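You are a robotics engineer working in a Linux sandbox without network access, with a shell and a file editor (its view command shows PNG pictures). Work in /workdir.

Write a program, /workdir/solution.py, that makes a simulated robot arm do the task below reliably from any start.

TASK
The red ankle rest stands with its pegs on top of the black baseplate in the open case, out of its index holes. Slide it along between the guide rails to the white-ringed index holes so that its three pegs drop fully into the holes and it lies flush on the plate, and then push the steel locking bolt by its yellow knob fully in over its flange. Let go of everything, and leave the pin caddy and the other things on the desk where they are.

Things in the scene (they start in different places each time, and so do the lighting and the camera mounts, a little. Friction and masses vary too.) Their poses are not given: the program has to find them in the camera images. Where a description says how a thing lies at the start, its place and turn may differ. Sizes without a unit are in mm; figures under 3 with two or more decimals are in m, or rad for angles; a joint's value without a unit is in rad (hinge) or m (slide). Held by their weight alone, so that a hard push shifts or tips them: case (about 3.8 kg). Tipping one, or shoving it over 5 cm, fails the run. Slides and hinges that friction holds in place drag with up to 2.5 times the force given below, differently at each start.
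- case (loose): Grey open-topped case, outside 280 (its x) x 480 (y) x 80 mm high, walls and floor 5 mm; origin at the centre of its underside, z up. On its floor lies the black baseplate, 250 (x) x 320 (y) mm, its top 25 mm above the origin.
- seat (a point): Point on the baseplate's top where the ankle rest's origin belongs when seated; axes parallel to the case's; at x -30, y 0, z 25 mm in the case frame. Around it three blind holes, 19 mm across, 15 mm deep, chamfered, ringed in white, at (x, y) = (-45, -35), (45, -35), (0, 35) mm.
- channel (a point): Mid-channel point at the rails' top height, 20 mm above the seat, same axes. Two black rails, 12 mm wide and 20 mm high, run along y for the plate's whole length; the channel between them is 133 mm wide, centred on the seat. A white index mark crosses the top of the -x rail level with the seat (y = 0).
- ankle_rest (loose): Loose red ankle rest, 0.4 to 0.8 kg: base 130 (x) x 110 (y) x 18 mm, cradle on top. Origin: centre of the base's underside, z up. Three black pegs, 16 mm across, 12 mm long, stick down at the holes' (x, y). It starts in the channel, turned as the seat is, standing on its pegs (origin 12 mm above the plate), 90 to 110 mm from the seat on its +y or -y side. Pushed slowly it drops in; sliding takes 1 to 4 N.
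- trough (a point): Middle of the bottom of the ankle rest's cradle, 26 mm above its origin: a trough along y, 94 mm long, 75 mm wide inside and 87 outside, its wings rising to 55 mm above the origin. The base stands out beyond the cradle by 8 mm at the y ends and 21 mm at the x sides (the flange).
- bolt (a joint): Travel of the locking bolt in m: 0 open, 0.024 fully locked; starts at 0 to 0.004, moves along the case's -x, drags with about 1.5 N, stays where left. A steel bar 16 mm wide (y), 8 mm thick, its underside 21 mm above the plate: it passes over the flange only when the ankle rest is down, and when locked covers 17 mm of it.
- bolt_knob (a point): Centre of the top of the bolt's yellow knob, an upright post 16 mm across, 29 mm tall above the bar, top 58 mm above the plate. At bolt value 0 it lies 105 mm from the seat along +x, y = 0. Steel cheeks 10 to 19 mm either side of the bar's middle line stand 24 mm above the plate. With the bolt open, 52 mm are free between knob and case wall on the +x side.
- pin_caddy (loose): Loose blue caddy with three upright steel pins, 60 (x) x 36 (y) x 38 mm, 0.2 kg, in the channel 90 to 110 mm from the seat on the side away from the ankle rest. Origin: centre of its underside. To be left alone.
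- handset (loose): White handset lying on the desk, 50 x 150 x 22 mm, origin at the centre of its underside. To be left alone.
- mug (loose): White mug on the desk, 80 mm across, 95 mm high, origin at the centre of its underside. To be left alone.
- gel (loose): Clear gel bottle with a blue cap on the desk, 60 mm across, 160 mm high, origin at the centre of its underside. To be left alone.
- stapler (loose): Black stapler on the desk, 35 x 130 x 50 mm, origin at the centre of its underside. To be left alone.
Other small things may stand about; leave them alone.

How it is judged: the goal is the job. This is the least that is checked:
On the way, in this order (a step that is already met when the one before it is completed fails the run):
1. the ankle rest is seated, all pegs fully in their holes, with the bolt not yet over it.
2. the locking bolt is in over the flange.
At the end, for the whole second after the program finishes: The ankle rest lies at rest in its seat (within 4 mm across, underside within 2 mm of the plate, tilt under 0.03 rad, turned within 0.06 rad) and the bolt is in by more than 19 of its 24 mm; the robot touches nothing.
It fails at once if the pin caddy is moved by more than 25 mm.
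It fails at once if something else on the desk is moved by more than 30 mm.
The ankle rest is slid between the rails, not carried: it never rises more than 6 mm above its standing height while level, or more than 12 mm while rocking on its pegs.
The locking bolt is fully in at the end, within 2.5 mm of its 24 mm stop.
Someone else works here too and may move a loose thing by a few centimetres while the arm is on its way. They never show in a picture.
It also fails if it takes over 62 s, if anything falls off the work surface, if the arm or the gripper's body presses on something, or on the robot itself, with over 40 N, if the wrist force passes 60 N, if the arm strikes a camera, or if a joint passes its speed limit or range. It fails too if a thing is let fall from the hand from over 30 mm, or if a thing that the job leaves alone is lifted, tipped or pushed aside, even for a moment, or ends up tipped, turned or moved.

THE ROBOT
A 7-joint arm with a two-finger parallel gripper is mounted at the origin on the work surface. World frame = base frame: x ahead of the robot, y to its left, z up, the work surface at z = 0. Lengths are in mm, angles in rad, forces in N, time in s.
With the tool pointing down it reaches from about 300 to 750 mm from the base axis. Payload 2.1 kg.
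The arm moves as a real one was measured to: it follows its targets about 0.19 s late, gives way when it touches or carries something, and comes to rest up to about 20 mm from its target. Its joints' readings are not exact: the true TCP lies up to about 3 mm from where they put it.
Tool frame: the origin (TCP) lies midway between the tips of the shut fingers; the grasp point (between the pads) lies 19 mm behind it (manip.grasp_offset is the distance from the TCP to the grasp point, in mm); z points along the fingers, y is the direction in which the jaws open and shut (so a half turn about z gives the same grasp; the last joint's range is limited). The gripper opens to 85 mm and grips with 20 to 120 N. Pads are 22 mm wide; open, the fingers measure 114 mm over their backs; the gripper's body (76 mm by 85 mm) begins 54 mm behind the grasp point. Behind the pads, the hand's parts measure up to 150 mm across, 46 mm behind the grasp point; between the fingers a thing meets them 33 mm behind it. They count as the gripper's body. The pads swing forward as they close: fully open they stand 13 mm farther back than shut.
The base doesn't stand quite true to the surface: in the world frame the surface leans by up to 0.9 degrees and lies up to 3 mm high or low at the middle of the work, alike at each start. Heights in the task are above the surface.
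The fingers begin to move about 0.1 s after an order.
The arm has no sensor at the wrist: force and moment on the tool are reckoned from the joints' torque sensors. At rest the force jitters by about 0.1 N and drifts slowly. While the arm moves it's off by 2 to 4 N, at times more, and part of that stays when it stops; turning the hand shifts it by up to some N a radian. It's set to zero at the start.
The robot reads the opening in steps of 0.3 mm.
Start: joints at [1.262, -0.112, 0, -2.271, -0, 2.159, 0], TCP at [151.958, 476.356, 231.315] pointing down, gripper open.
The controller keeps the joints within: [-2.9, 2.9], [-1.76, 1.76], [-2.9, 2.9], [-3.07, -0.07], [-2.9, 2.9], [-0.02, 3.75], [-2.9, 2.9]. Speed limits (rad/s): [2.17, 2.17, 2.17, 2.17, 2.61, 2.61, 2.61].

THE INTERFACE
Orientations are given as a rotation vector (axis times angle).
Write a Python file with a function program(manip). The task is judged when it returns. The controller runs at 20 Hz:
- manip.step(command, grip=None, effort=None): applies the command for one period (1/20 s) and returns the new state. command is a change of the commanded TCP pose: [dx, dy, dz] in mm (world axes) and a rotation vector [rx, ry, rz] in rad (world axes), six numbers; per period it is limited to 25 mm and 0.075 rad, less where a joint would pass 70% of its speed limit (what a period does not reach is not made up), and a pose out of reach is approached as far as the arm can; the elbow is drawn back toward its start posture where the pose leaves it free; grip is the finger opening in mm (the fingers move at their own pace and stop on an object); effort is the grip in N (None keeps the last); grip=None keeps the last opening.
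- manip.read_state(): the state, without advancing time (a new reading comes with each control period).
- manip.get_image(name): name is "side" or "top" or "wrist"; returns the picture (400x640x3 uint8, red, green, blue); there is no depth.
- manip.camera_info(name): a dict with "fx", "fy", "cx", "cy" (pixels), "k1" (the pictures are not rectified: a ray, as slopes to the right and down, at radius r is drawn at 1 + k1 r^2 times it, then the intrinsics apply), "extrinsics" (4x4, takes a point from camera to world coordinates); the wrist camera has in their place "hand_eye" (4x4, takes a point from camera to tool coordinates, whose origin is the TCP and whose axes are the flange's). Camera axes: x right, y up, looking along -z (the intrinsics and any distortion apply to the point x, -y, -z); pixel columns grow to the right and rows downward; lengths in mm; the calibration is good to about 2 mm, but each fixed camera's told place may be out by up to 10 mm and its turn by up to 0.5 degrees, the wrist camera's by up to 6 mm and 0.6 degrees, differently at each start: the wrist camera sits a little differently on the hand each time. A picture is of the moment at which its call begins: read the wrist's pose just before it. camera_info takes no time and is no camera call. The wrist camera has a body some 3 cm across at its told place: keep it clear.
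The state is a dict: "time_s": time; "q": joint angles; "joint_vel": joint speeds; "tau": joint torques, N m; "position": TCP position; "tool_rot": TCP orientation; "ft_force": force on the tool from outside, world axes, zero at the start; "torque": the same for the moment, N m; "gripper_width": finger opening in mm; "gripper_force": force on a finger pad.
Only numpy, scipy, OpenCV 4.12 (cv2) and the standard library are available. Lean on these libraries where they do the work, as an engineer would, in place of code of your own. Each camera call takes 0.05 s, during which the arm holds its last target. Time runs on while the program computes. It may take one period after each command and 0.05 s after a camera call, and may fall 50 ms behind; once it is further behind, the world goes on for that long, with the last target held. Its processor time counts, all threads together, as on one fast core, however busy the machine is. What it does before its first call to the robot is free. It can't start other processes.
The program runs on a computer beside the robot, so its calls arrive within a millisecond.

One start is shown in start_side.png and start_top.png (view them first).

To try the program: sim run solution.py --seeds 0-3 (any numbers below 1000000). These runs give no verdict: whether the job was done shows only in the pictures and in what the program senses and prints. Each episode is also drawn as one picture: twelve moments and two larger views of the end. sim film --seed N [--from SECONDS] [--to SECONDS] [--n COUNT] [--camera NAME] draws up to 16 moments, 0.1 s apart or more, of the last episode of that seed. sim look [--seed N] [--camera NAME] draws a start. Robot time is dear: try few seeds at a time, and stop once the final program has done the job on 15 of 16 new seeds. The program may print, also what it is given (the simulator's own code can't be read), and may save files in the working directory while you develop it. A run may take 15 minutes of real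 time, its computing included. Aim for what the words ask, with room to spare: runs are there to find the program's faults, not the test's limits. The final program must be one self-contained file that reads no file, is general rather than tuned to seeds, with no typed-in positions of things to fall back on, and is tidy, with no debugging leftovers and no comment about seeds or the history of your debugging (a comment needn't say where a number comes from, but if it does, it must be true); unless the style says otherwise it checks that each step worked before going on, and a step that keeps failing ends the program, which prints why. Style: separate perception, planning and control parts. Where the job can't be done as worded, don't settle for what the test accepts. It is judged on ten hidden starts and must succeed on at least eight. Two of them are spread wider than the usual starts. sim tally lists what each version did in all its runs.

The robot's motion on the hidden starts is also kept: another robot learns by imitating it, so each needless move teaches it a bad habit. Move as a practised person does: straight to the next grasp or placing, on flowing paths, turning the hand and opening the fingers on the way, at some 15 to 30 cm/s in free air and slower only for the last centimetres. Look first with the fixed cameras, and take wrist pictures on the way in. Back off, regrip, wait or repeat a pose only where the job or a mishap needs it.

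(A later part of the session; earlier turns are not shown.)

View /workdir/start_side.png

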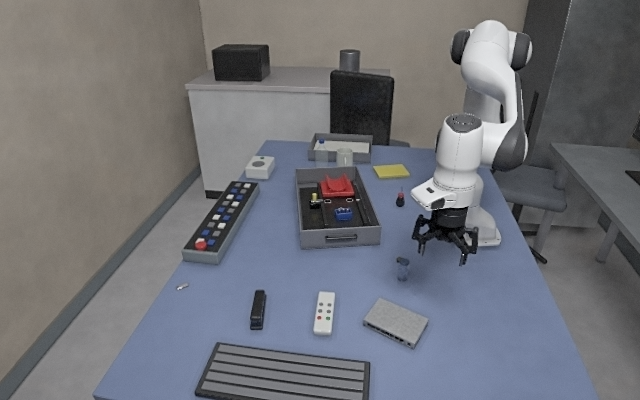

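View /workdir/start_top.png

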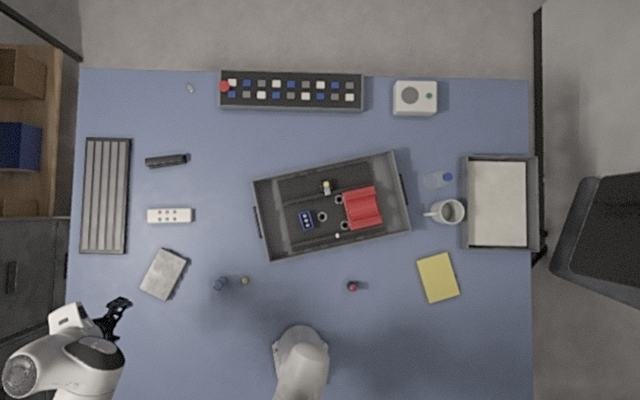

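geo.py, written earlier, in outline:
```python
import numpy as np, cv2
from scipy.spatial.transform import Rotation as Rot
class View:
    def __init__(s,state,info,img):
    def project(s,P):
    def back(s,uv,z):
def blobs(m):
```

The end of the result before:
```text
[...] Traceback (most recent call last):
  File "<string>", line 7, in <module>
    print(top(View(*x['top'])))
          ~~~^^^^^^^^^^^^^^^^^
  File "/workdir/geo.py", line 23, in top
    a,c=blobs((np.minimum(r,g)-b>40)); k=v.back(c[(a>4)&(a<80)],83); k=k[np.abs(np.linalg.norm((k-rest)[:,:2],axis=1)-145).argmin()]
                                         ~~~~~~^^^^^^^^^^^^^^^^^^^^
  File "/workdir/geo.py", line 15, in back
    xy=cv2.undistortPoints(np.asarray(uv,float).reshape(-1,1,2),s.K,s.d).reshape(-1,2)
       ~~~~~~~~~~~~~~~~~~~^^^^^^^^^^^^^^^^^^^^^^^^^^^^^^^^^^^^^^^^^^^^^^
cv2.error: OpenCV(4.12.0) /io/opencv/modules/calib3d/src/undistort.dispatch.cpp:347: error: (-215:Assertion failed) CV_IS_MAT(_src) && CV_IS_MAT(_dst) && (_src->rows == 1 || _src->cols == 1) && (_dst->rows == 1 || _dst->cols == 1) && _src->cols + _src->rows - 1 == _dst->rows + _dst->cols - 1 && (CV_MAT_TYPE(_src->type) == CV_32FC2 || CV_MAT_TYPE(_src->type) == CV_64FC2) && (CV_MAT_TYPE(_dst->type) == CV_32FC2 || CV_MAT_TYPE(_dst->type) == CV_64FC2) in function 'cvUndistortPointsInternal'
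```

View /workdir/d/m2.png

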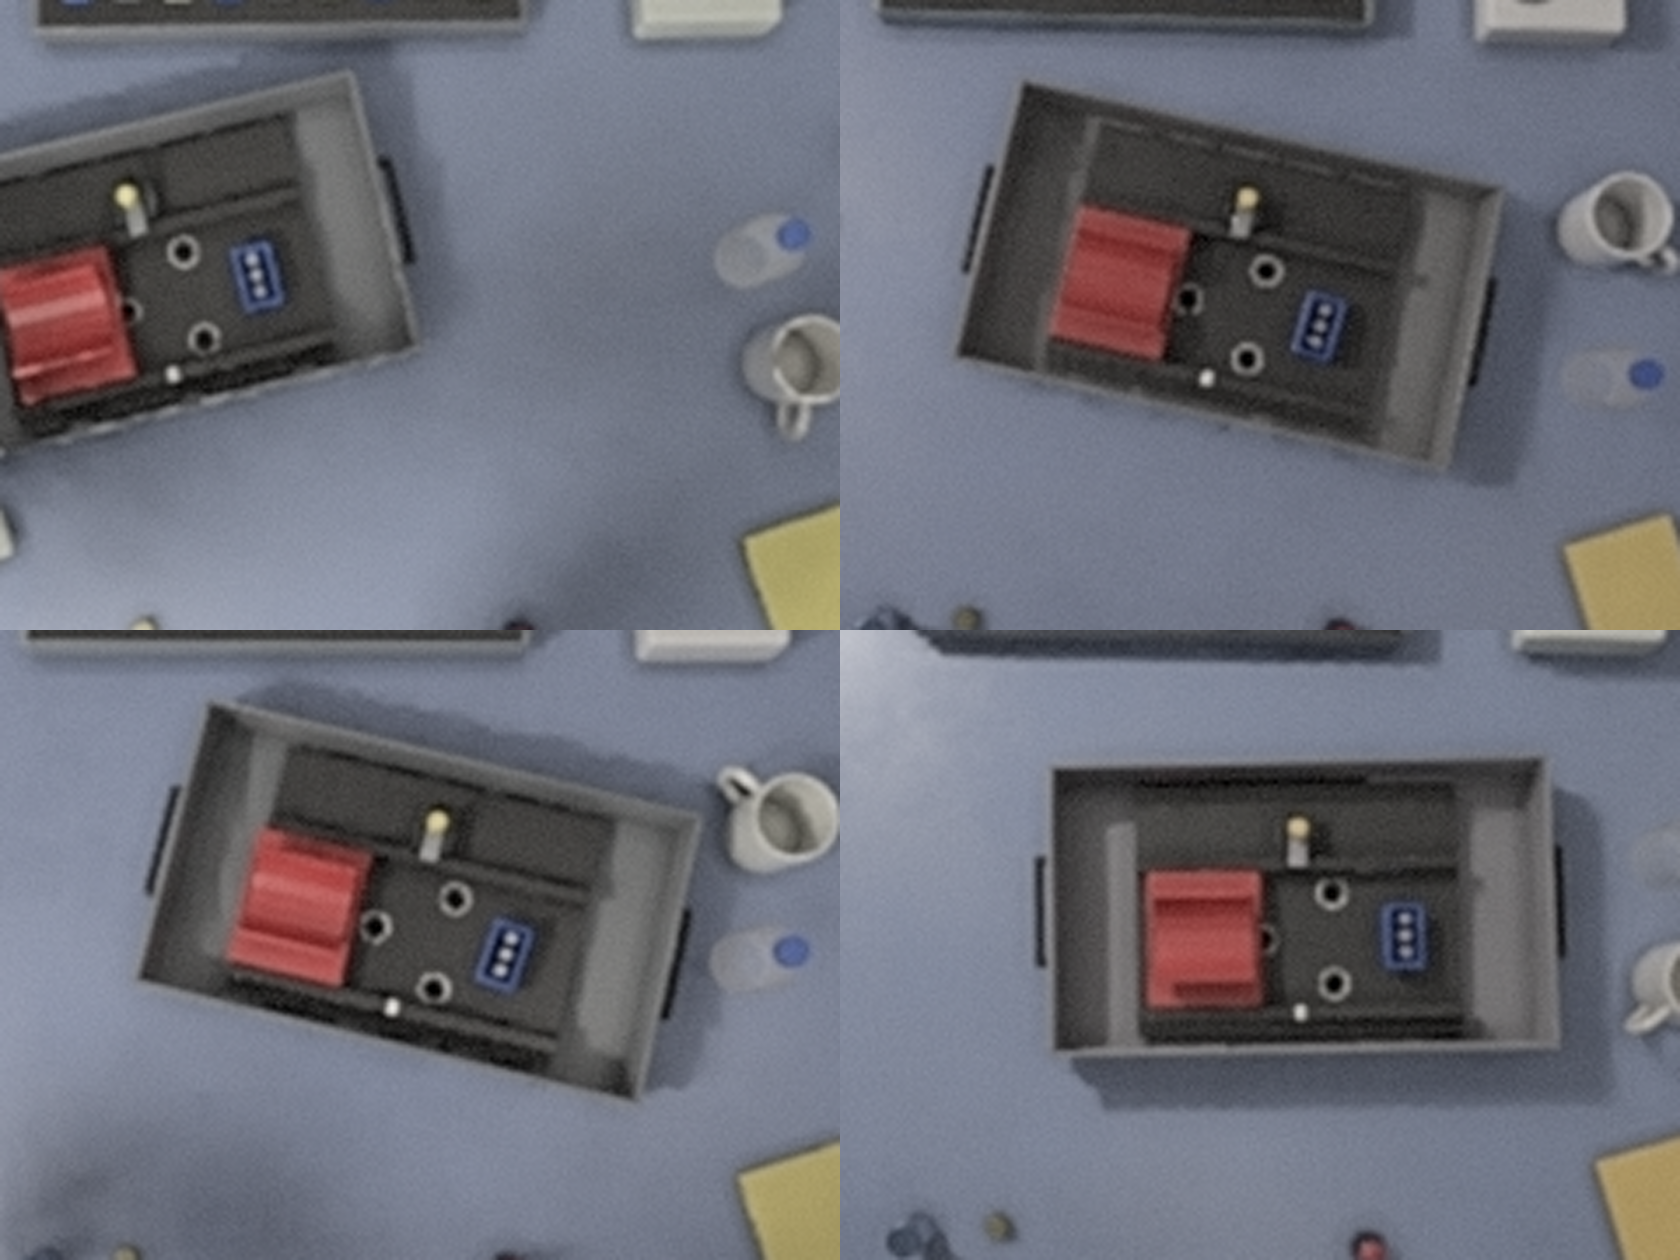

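```bash
cd /workdir; sed -i 's/-b>40/-b>22/' geo.py
python3 -c "
import cv2,pickle,glob,numpy as np
from geo import *
o=[pickle.load(open(f,'rb')) for f in sorted(glob.glob('d/cap*'))]
t=[]
for x in o:
    v=View(*x['top']);r=top(v);print(r)
    u=v.project([*(r[0]+103*np.array([np.cos(r[1]),np.sin(r[1])])),83]).round().astype(int); print(v.img[u[1],u[0]-3:u[0]+4].tolist())
    v=View(*x['wrist']); im=cv2.resize((255*(v.img[230:400,150:640,::-1]/255)**.6).astype(np.uint8),None,fx=3,fy=3,interpolation=cv2.INTER_CUBIC)
    P=np.array([[sx*11,sy*42.7,-13,1] for sx in(-1,1) for sy in (-1,1)])@v.T.T
    for p in v.project(P[:,:3]): cv2.circle(im,tuple(((p+.5-[150,230])*3).astype(int).tolist()),3,(0,0,255),-1)
    t.append(im[:380])
cv2.imwrite('d/m2.png',np.vstack(t))
"
```

View /workdir/d/m2.png

```text
(array([531.14907818, 187.34180463]), np.float64(0.22005689017202418), np.float64(85.40095016890879), np.float64(-2.3141821697874203), np.float64(172.99576484930682))
[[79, 76, 58], [149, 145, 116], [207, 202, 163], [225, 218, 173], [225, 218, 172], [205, 199, 159], [163, 159, 128]]
(array([536.0610539 , -50.64906129]), np.float64(-0.21376590329213385), np.float64(100.5388094859251), np.float64(-2.9955069001547137), np.float64(175.01044970239295))
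[[88, 80, 62], [166, 155, 129], [192, 178, 145], [198, 184, 149], [189, 177, 144], [162, 151, 125], [94, 87, 69]]
(array([533.50874229, -78.65528869]), np.float64(-0.24767459033958308), np.float64(106.22083521785844), np.float64(-2.633040516148124), np.float64(176.63809016628014))
[[79, 75, 57], [159, 152, 125], [201, 192, 156], [213, 203, 162], [210, 201, 159], [196, 187, 151], [145, 139, 112]]
(array([ 509.3306065 , -103.73069488]), np.float64(0.0414320670776524), np.float64(91.16969316057363), np.float64(-0.12803251912535885), np.float64(174.8834417878966))
[[77, 70, 57], [151, 140, 120], [193, 179, 151], [197, 182, 149], [199, 183, 150], [182, 169, 140], [140, 129, 107]]
```

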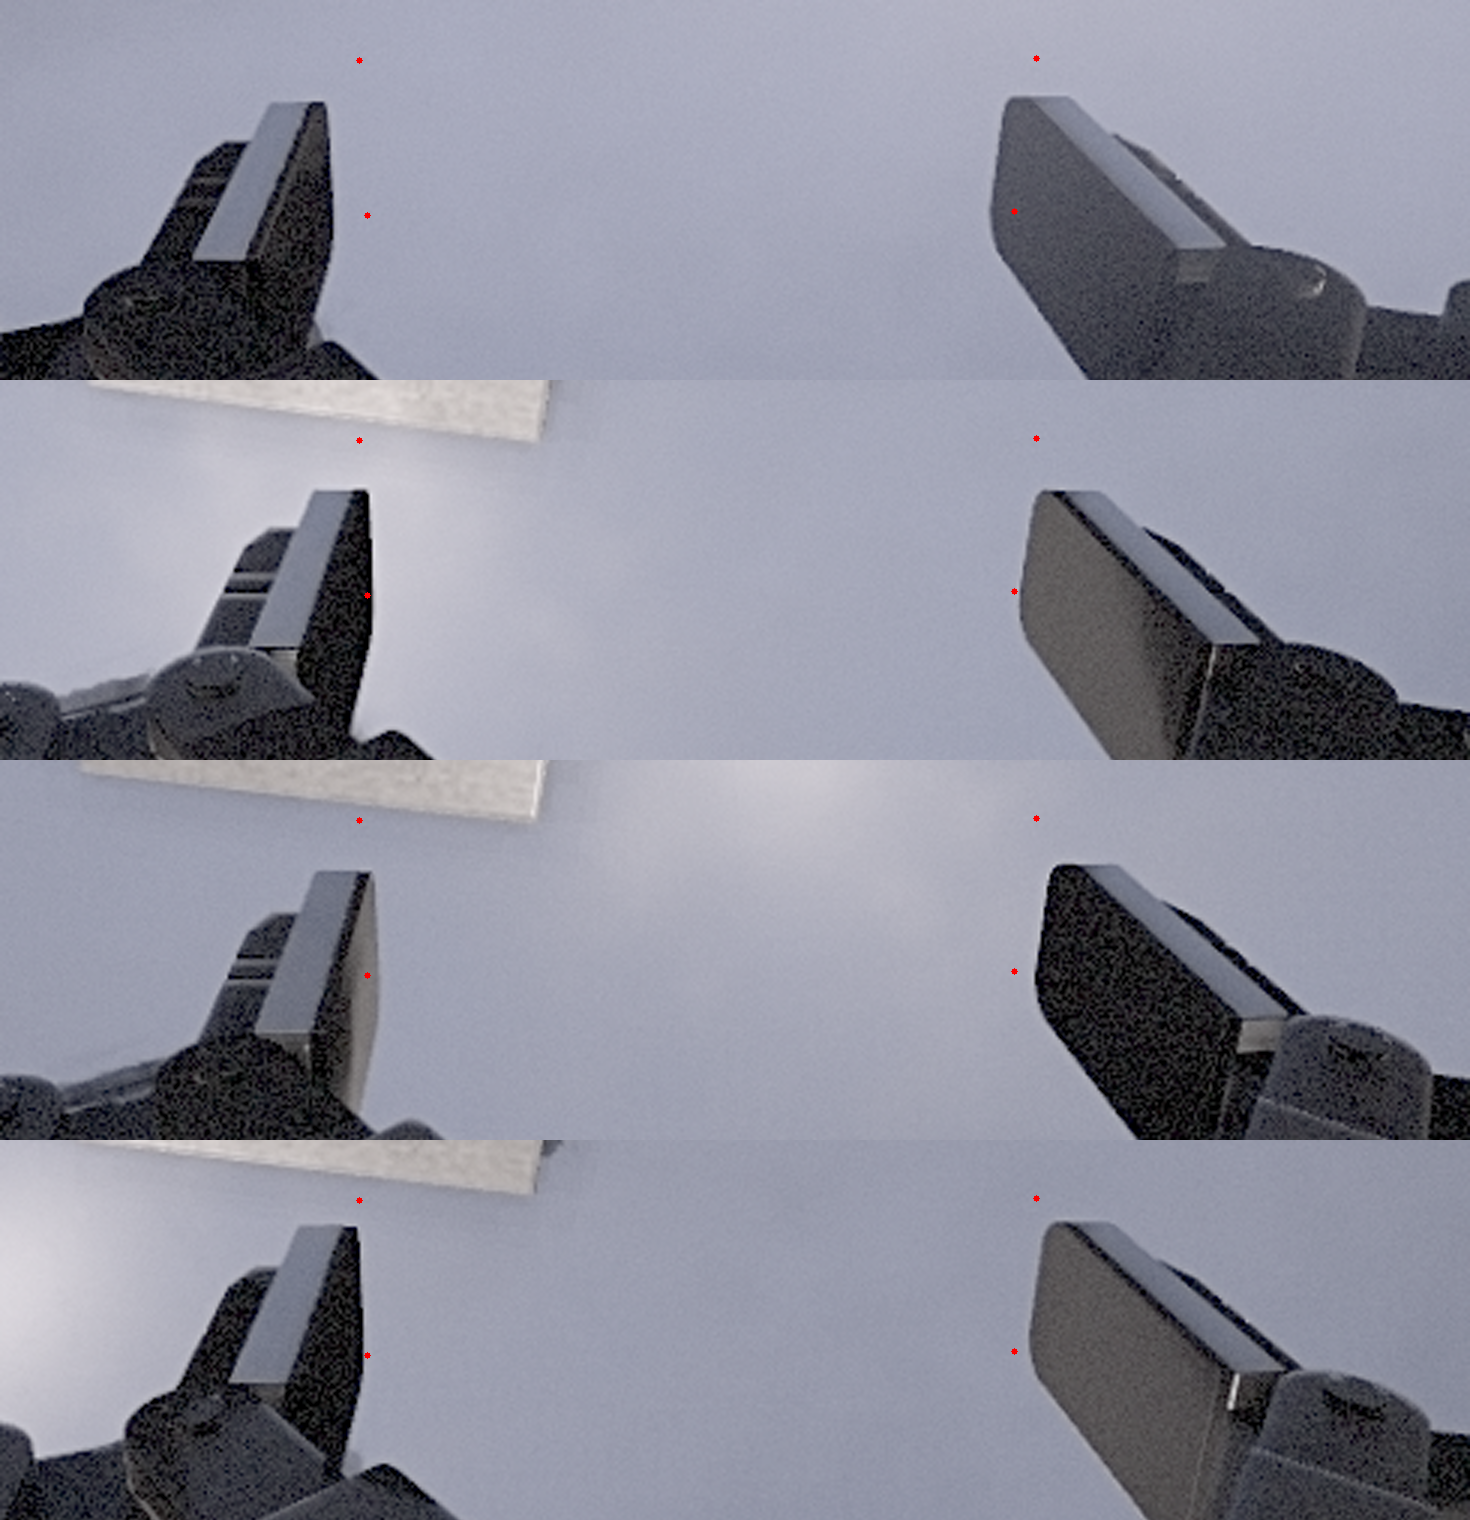

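```bash
cd /workdir; cat geo.py > dry.py; cat >> dry.py <<'E'
import pickle
def program(m):
    pics=[];log=[]
    def snap(n):
        x=(m.read_state(),m.camera_info(n),m.get_image(n));pics.append((n,)+x);return View(*x)
    s=m.read_state(); cp=s['position'].copy(); cr=Rot.from_rotvec(s['tool_rot'])
    seat,yaw,ry,_,_=top(snap('top'));snap('wrist')
    Rz=Rot.from_euler('z',yaw);W=lambda *p:Rz.apply(p)+[*seat,25]
    R=Rz*Rot.from_euler('x',np.pi); sg=np.sign(ry)
    def go(p,T,hold=10,lin=False,ev=1000):
        nonlocal cp,cr
        p0=cp.copy();rv=(R*cr.inv()).as_rotvec();n=int(T*20);pu=0
        for i in range(1,n+1+hold):
            u=min(i/n,1); u=u if lin else u**3*(10-15*u+6*u*u)
            s=m.step(np.r_[(p-p0)*(u-pu),rv*(u-pu)],grip=0,effort=40);pu=u
            log.append((p0+(p-p0)*u,(Rot.from_rotvec(rv*u)*cr).as_rotvec(),s))
            if i%ev==0: snap('wrist')
        cp=p;cr=R
        print(np.round(s['position']-p,1),(Rot.from_rotvec(s['tool_rot'])*R.inv()).as_rotvec().round(3),s['ft_force'].round(1),s['gripper_width'])
        snap('wrist')
    go(W(0,ry+sg*80,130),3.5,20,ev=10);snap('top');snap('side')
    go(W(0,ry+sg*80,90),1)
    go(W(0,sg*80,90),2,0,True)
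    go(W(0,sg*55,90),1.7,10,True)
    go(W(135,0,90),1.5);snap('top');snap('side')
    go(W(100,0,90),1.7,10,True)
    go(W(100,0,180),1.,10)
    pickle.dump((pics,log),open(f'd/dry_{int(seat[0])}_{int(seat[1])}.pkl','wb'))
E
sim run dry.py --seeds 4-5; ls d
```

```text
seed 4: ran (18.3 s)
  peaks (forces smoothed over 0.04 s; joint_speed as a share of its limit): {'wrist_N': 1.35, 'joint_speed': 0.29}
  printed:
    [-2.7  0.4 -2.7] [ 0.003 -0.006  0.009] [ 2.4  4.8 -0.3] 0.0
    [-2.6  1.4 -1.2] [0.005 0.015 0.005] [1.9 1.9 1.5] 0.0
    [ 4.8 10.6 -5.3] [ 0.002  0.017 -0.019] [ 0.9  2.8 -0.8] 0.0
    [ 2.2  2.8 -5. ] [ 0.005  0.017 -0.018] [ 1.7  5.3 -0.4] 0.0
    [-1.2  1.3 -2.1] [-0.009 -0.015 -0.012] [1.  4.3 0.3] 0.0
    [ 2.9  2.2 -5.1] [ 0.007  0.013 -0.009] [ 2.3  3.9 -0.3] 0.0
    [ 3.7  2.9 -3.8] [ 0.007 -0.016 -0.004] [ 1.7  4.1 -0.5] 0.0
seed 5: ran (18.3 s)
  peaks (forces smoothed over 0.04 s; joint_speed as a share of its limit): {'wrist_N': 1.73, 'joint_speed': 0.31}
  printed:
    [-6.7 -0.3 -0.2] [-0.013  0.011 -0.007] [ 3.6 -2.4  1.4] 0.0
    [-2.7 -1.1  0.1] [-0.015  0.015 -0.006] [ 4.1 -1.   0.6] 0.0
    [ -7.3 -14.6   0.3] [-0.011  0.007  0.014] [ 1.9 -1.7  0.1] 0.0
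    [-4.6 -5.5 -0.3] [-0.01   0.003  0.013] [ 3.2 -2.   1.5] 0.0
    [-0.5 -3.3 -2.2] [-0.003 -0.017  0.012] [ 2.5 -1.2  0.5] 0.0
    [ 3.1 -2.1 -5. ] [-0.009  0.014  0.013] [ 2.5 -1.1 -0.6] 0.0
    [ 4.  -2.4 -3.9] [-0.007 -0.016  0.013] [ 2.2 -0.9  1.5] 0.0
seed 4 drawn, picture: /workdir/pics/film_6_4.png
seed 5 drawn, picture: /workdir/pics/film_6_5.png
2 run
cap_400484.pkl
cap_415347.pkl
cap_423068.pkl
cap_427911.pkl
dry_492_131.pkl
dry_533_-59.pkl
m.png
m2.png
w.png
```

```bash
cd /workdir; python3 -c "import matplotlib; print('mpl')"; cat > plot.py <<'E'
import cv2,numpy as np
def plot(t,Y,title,W=1600,H=260):
    Y=np.asarray(Y,float).reshape(len(t),-1);t=np.asarray(t);im=np.full((H,W,3),255,np.uint8);lo,hi=Y.min(),Y.max()+1e-9
    X=lambda t:50+(t-T0)/(T1-T0)*(W-60);T0,T1=t[0],t[-1];V=lambda y:H-15-(y-lo)/(hi-lo)*(H-30)
    st=10**np.floor(np.log10((hi-lo)/2));st*=1 if (hi-lo)/st<8 else 2 if (hi-lo)/st<14 else 5
    for y in np.arange(np.ceil(lo/st),hi/st)*st: cv2.line(im,(50,int(V(y))),(W,int(V(y))),(220,)*3);cv2.putText(im,f'{y:.3g}',(0,int(V(y))),0,.4,(0,0,0))
    for x in np.arange(np.ceil(T0),T1): cv2.line(im,(int(X(x)),0),(int(X(x)),H),(220,)*3);cv2.putText(im,f'{x:.0f}',(int(X(x)),H-2),0,.4,(0,0,0))
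    for i in range(Y.shape[1]): cv2.polylines(im,[np.c_[X(t),V(Y[:,i])].astype(np.int32)],False,[(0,0,255),(0,160,0),(255,0,0),(0,0,0),(200,0,200),(0,180,220),(200,200,0)][i],1,16)
    cv2.putText(im,title,(60,14),0,.5,(0,0,0));return im
E
python3 -c "
import cv2,pickle,glob,numpy as np
from plot import plot
P=[]
for k,f in enumerate(sorted(glob.glob('d/dry*'))):
    pics,log=pickle.load(open(f,'rb'))
    ims=[p[3][:,:,::-1] for p in pics]; ims=[ims[i] for i in (4,5,6,7,11,12,14,15,16,17,20,21)]
    cv2.imwrite(f'd/m{k}.png',np.vstack([np.hstack(ims[i:i+3]) for i in range(0,12,3)]))
    t=[l[2]['time_s'] for l in log];c=np.array([l[0] for l in log]);p=np.array([l[2]['position'] for l in log])
    cd=np.array([np.interp(np.array(t)-.15,t,c[:,i]) for i in range(3)]).T
    P+=[plot(t,np.gradient(p,t,axis=0),'v'),plot(t,p-cd,'err'),plot(t,[l[2]['ft_force'] for l in log],'F')]
cv2.imwrite('d/p.png',np.vstack(P))
"
```

View /workdir/d/m0.png

View /workdir/d/m1.png

View /workdir/d/p.png

```text
Traceback (most recent call last):
  File "<string>", line 1, in <module>
    import matplotlib; print('mpl')
    ^^^^^^^^^^^^^^^^^
ModuleNotFoundError: No module named 'matplotlib'
```

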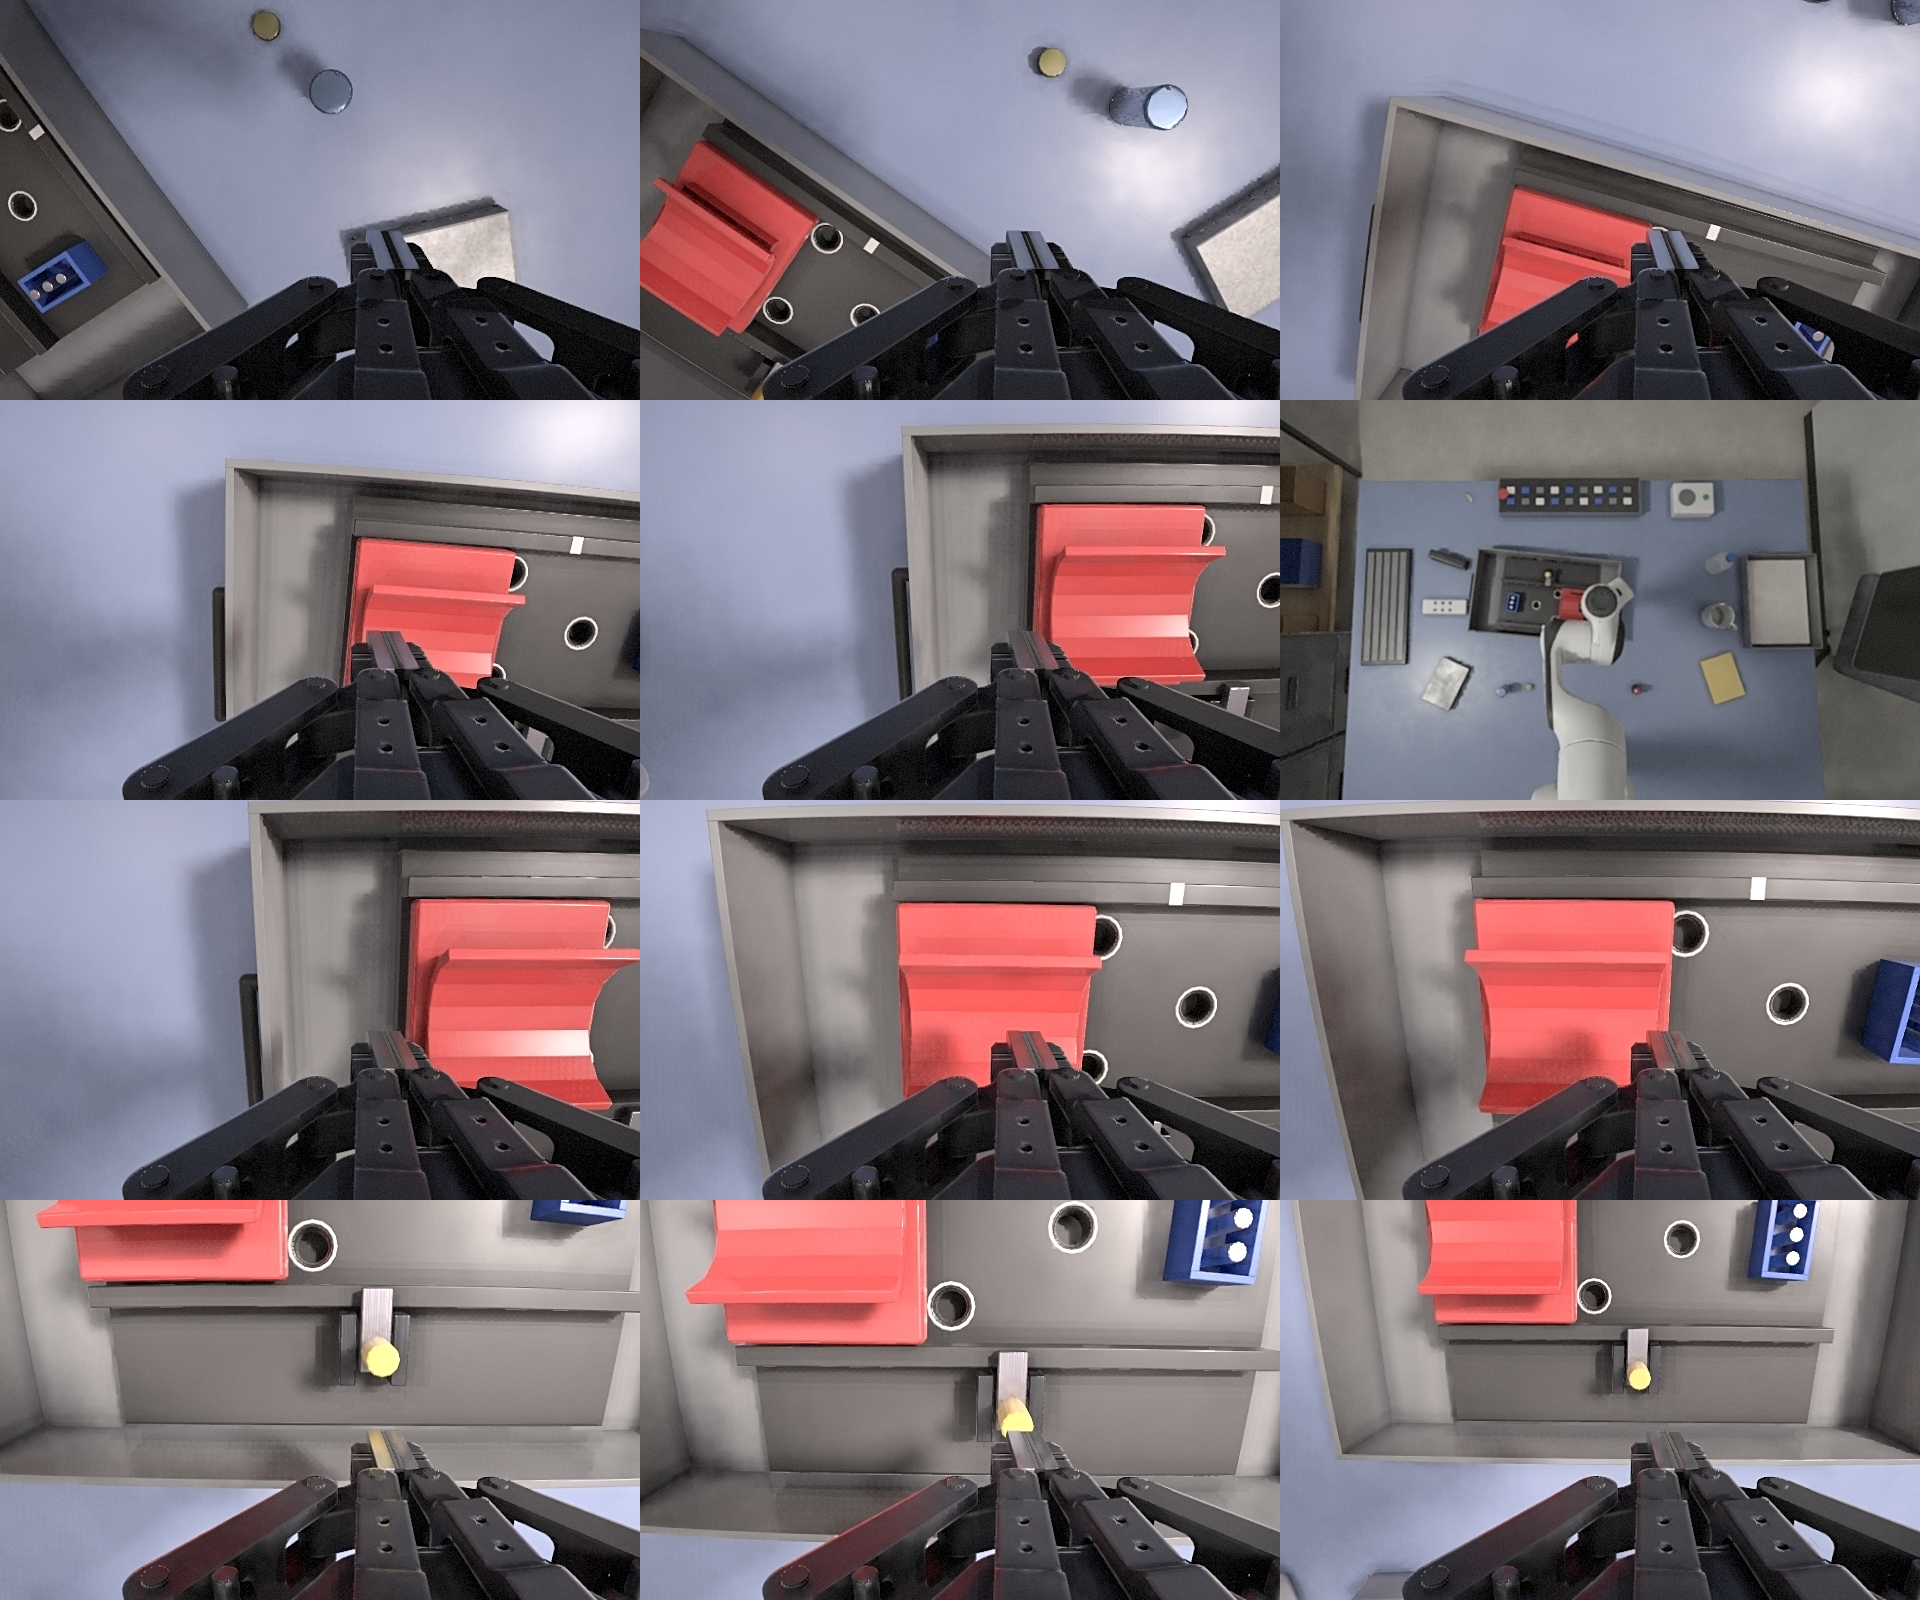

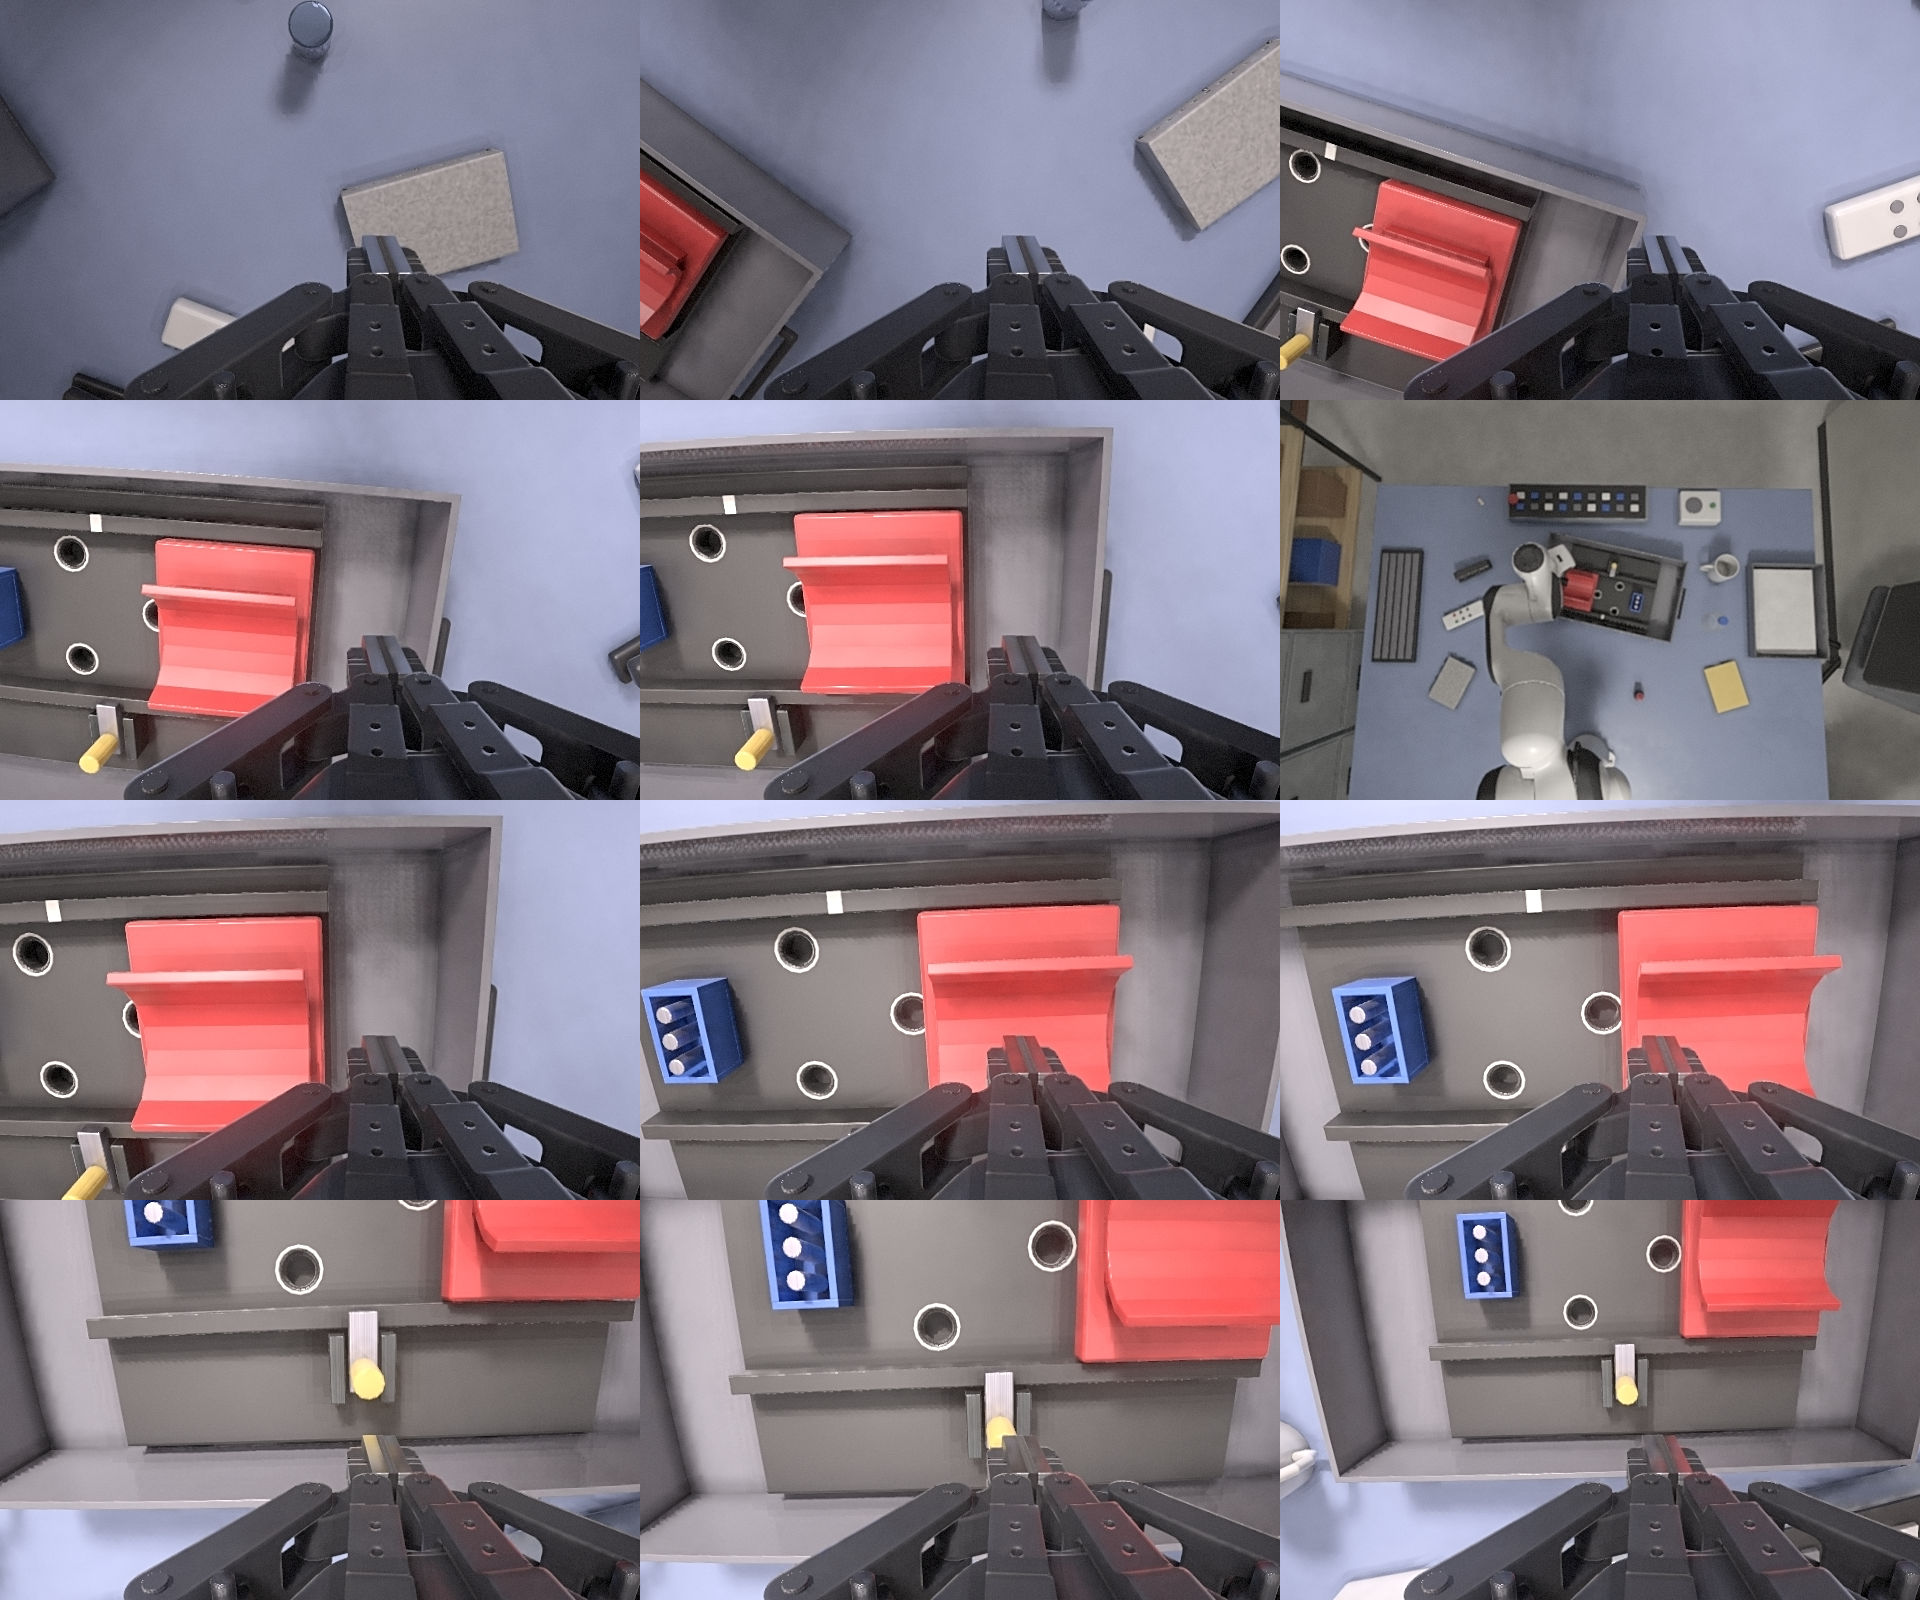

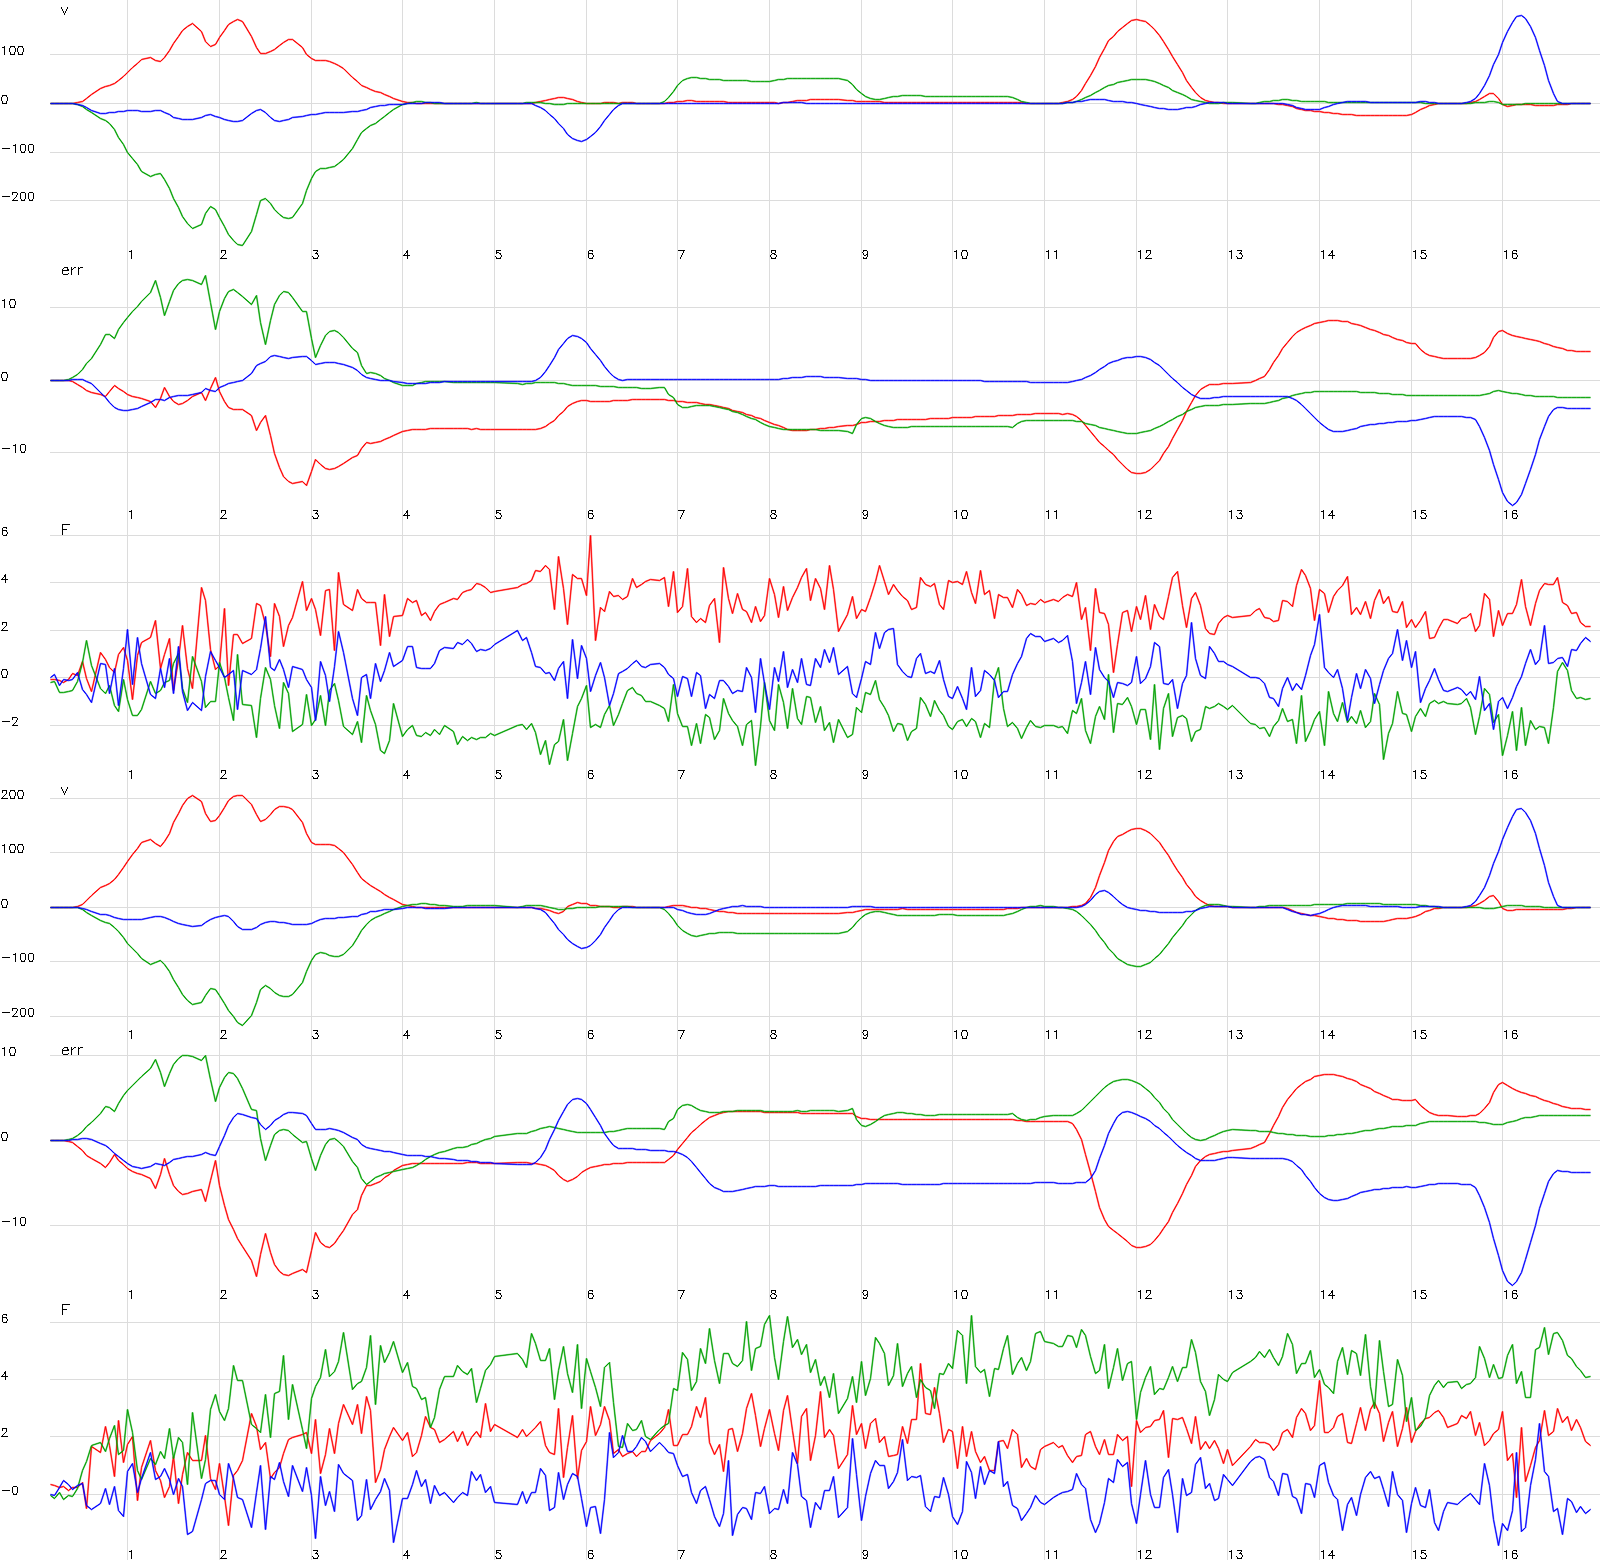

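```bash
cd /workdir; python3 -c "
import cv2,pickle,glob,numpy as np
from geo import *
t=[];o=[]
for f in sorted(glob.glob('d/dry*')):
    pics,log=pickle.load(open(f,'rb'))
    for i,(w,z) in ((1,(42.7,-13)),(4,(7.5,0))):
        v=View(*pics[i][1:]); im=cv2.resize((255*(v.img[215:325,150:640,::-1]/255)**.6).astype(np.uint8),None,fx=3,fy=3,interpolation=cv2.INTER_CUBIC)
        P=np.array([[sx*11,sy*w,z,1] for sx in(-1,1) for sy in (-1,1)])@v.T.T
        for p in v.project(P[:,:3]): cv2.circle(im,tuple(((p+.5-[150,215])*3).astype(int).tolist()),3,(0,0,255),-1)
        t.append(im)
    seat,yaw,*_=top(View(*pics[0][1:])); v=View(*pics[16][1:])
    X,Y=np.mgrid[-100:20:1/3,-122.5:122.5:1/3]
    P=Rot.from_euler('z',yaw).apply(np.c_[X.ravel(),Y.ravel(),0*X.ravel()])+[*seat,25]
    o.append(cv2.remap(v.img[:,:,::-1],v.project(P).reshape(*X.shape,2).astype(np.float32),None,cv2.INTER_CUBIC))
cv2.imwrite('d/m2.png',np.vstack(t+[np.hstack(o)]))
"
```

View /workdir/d/m2.png

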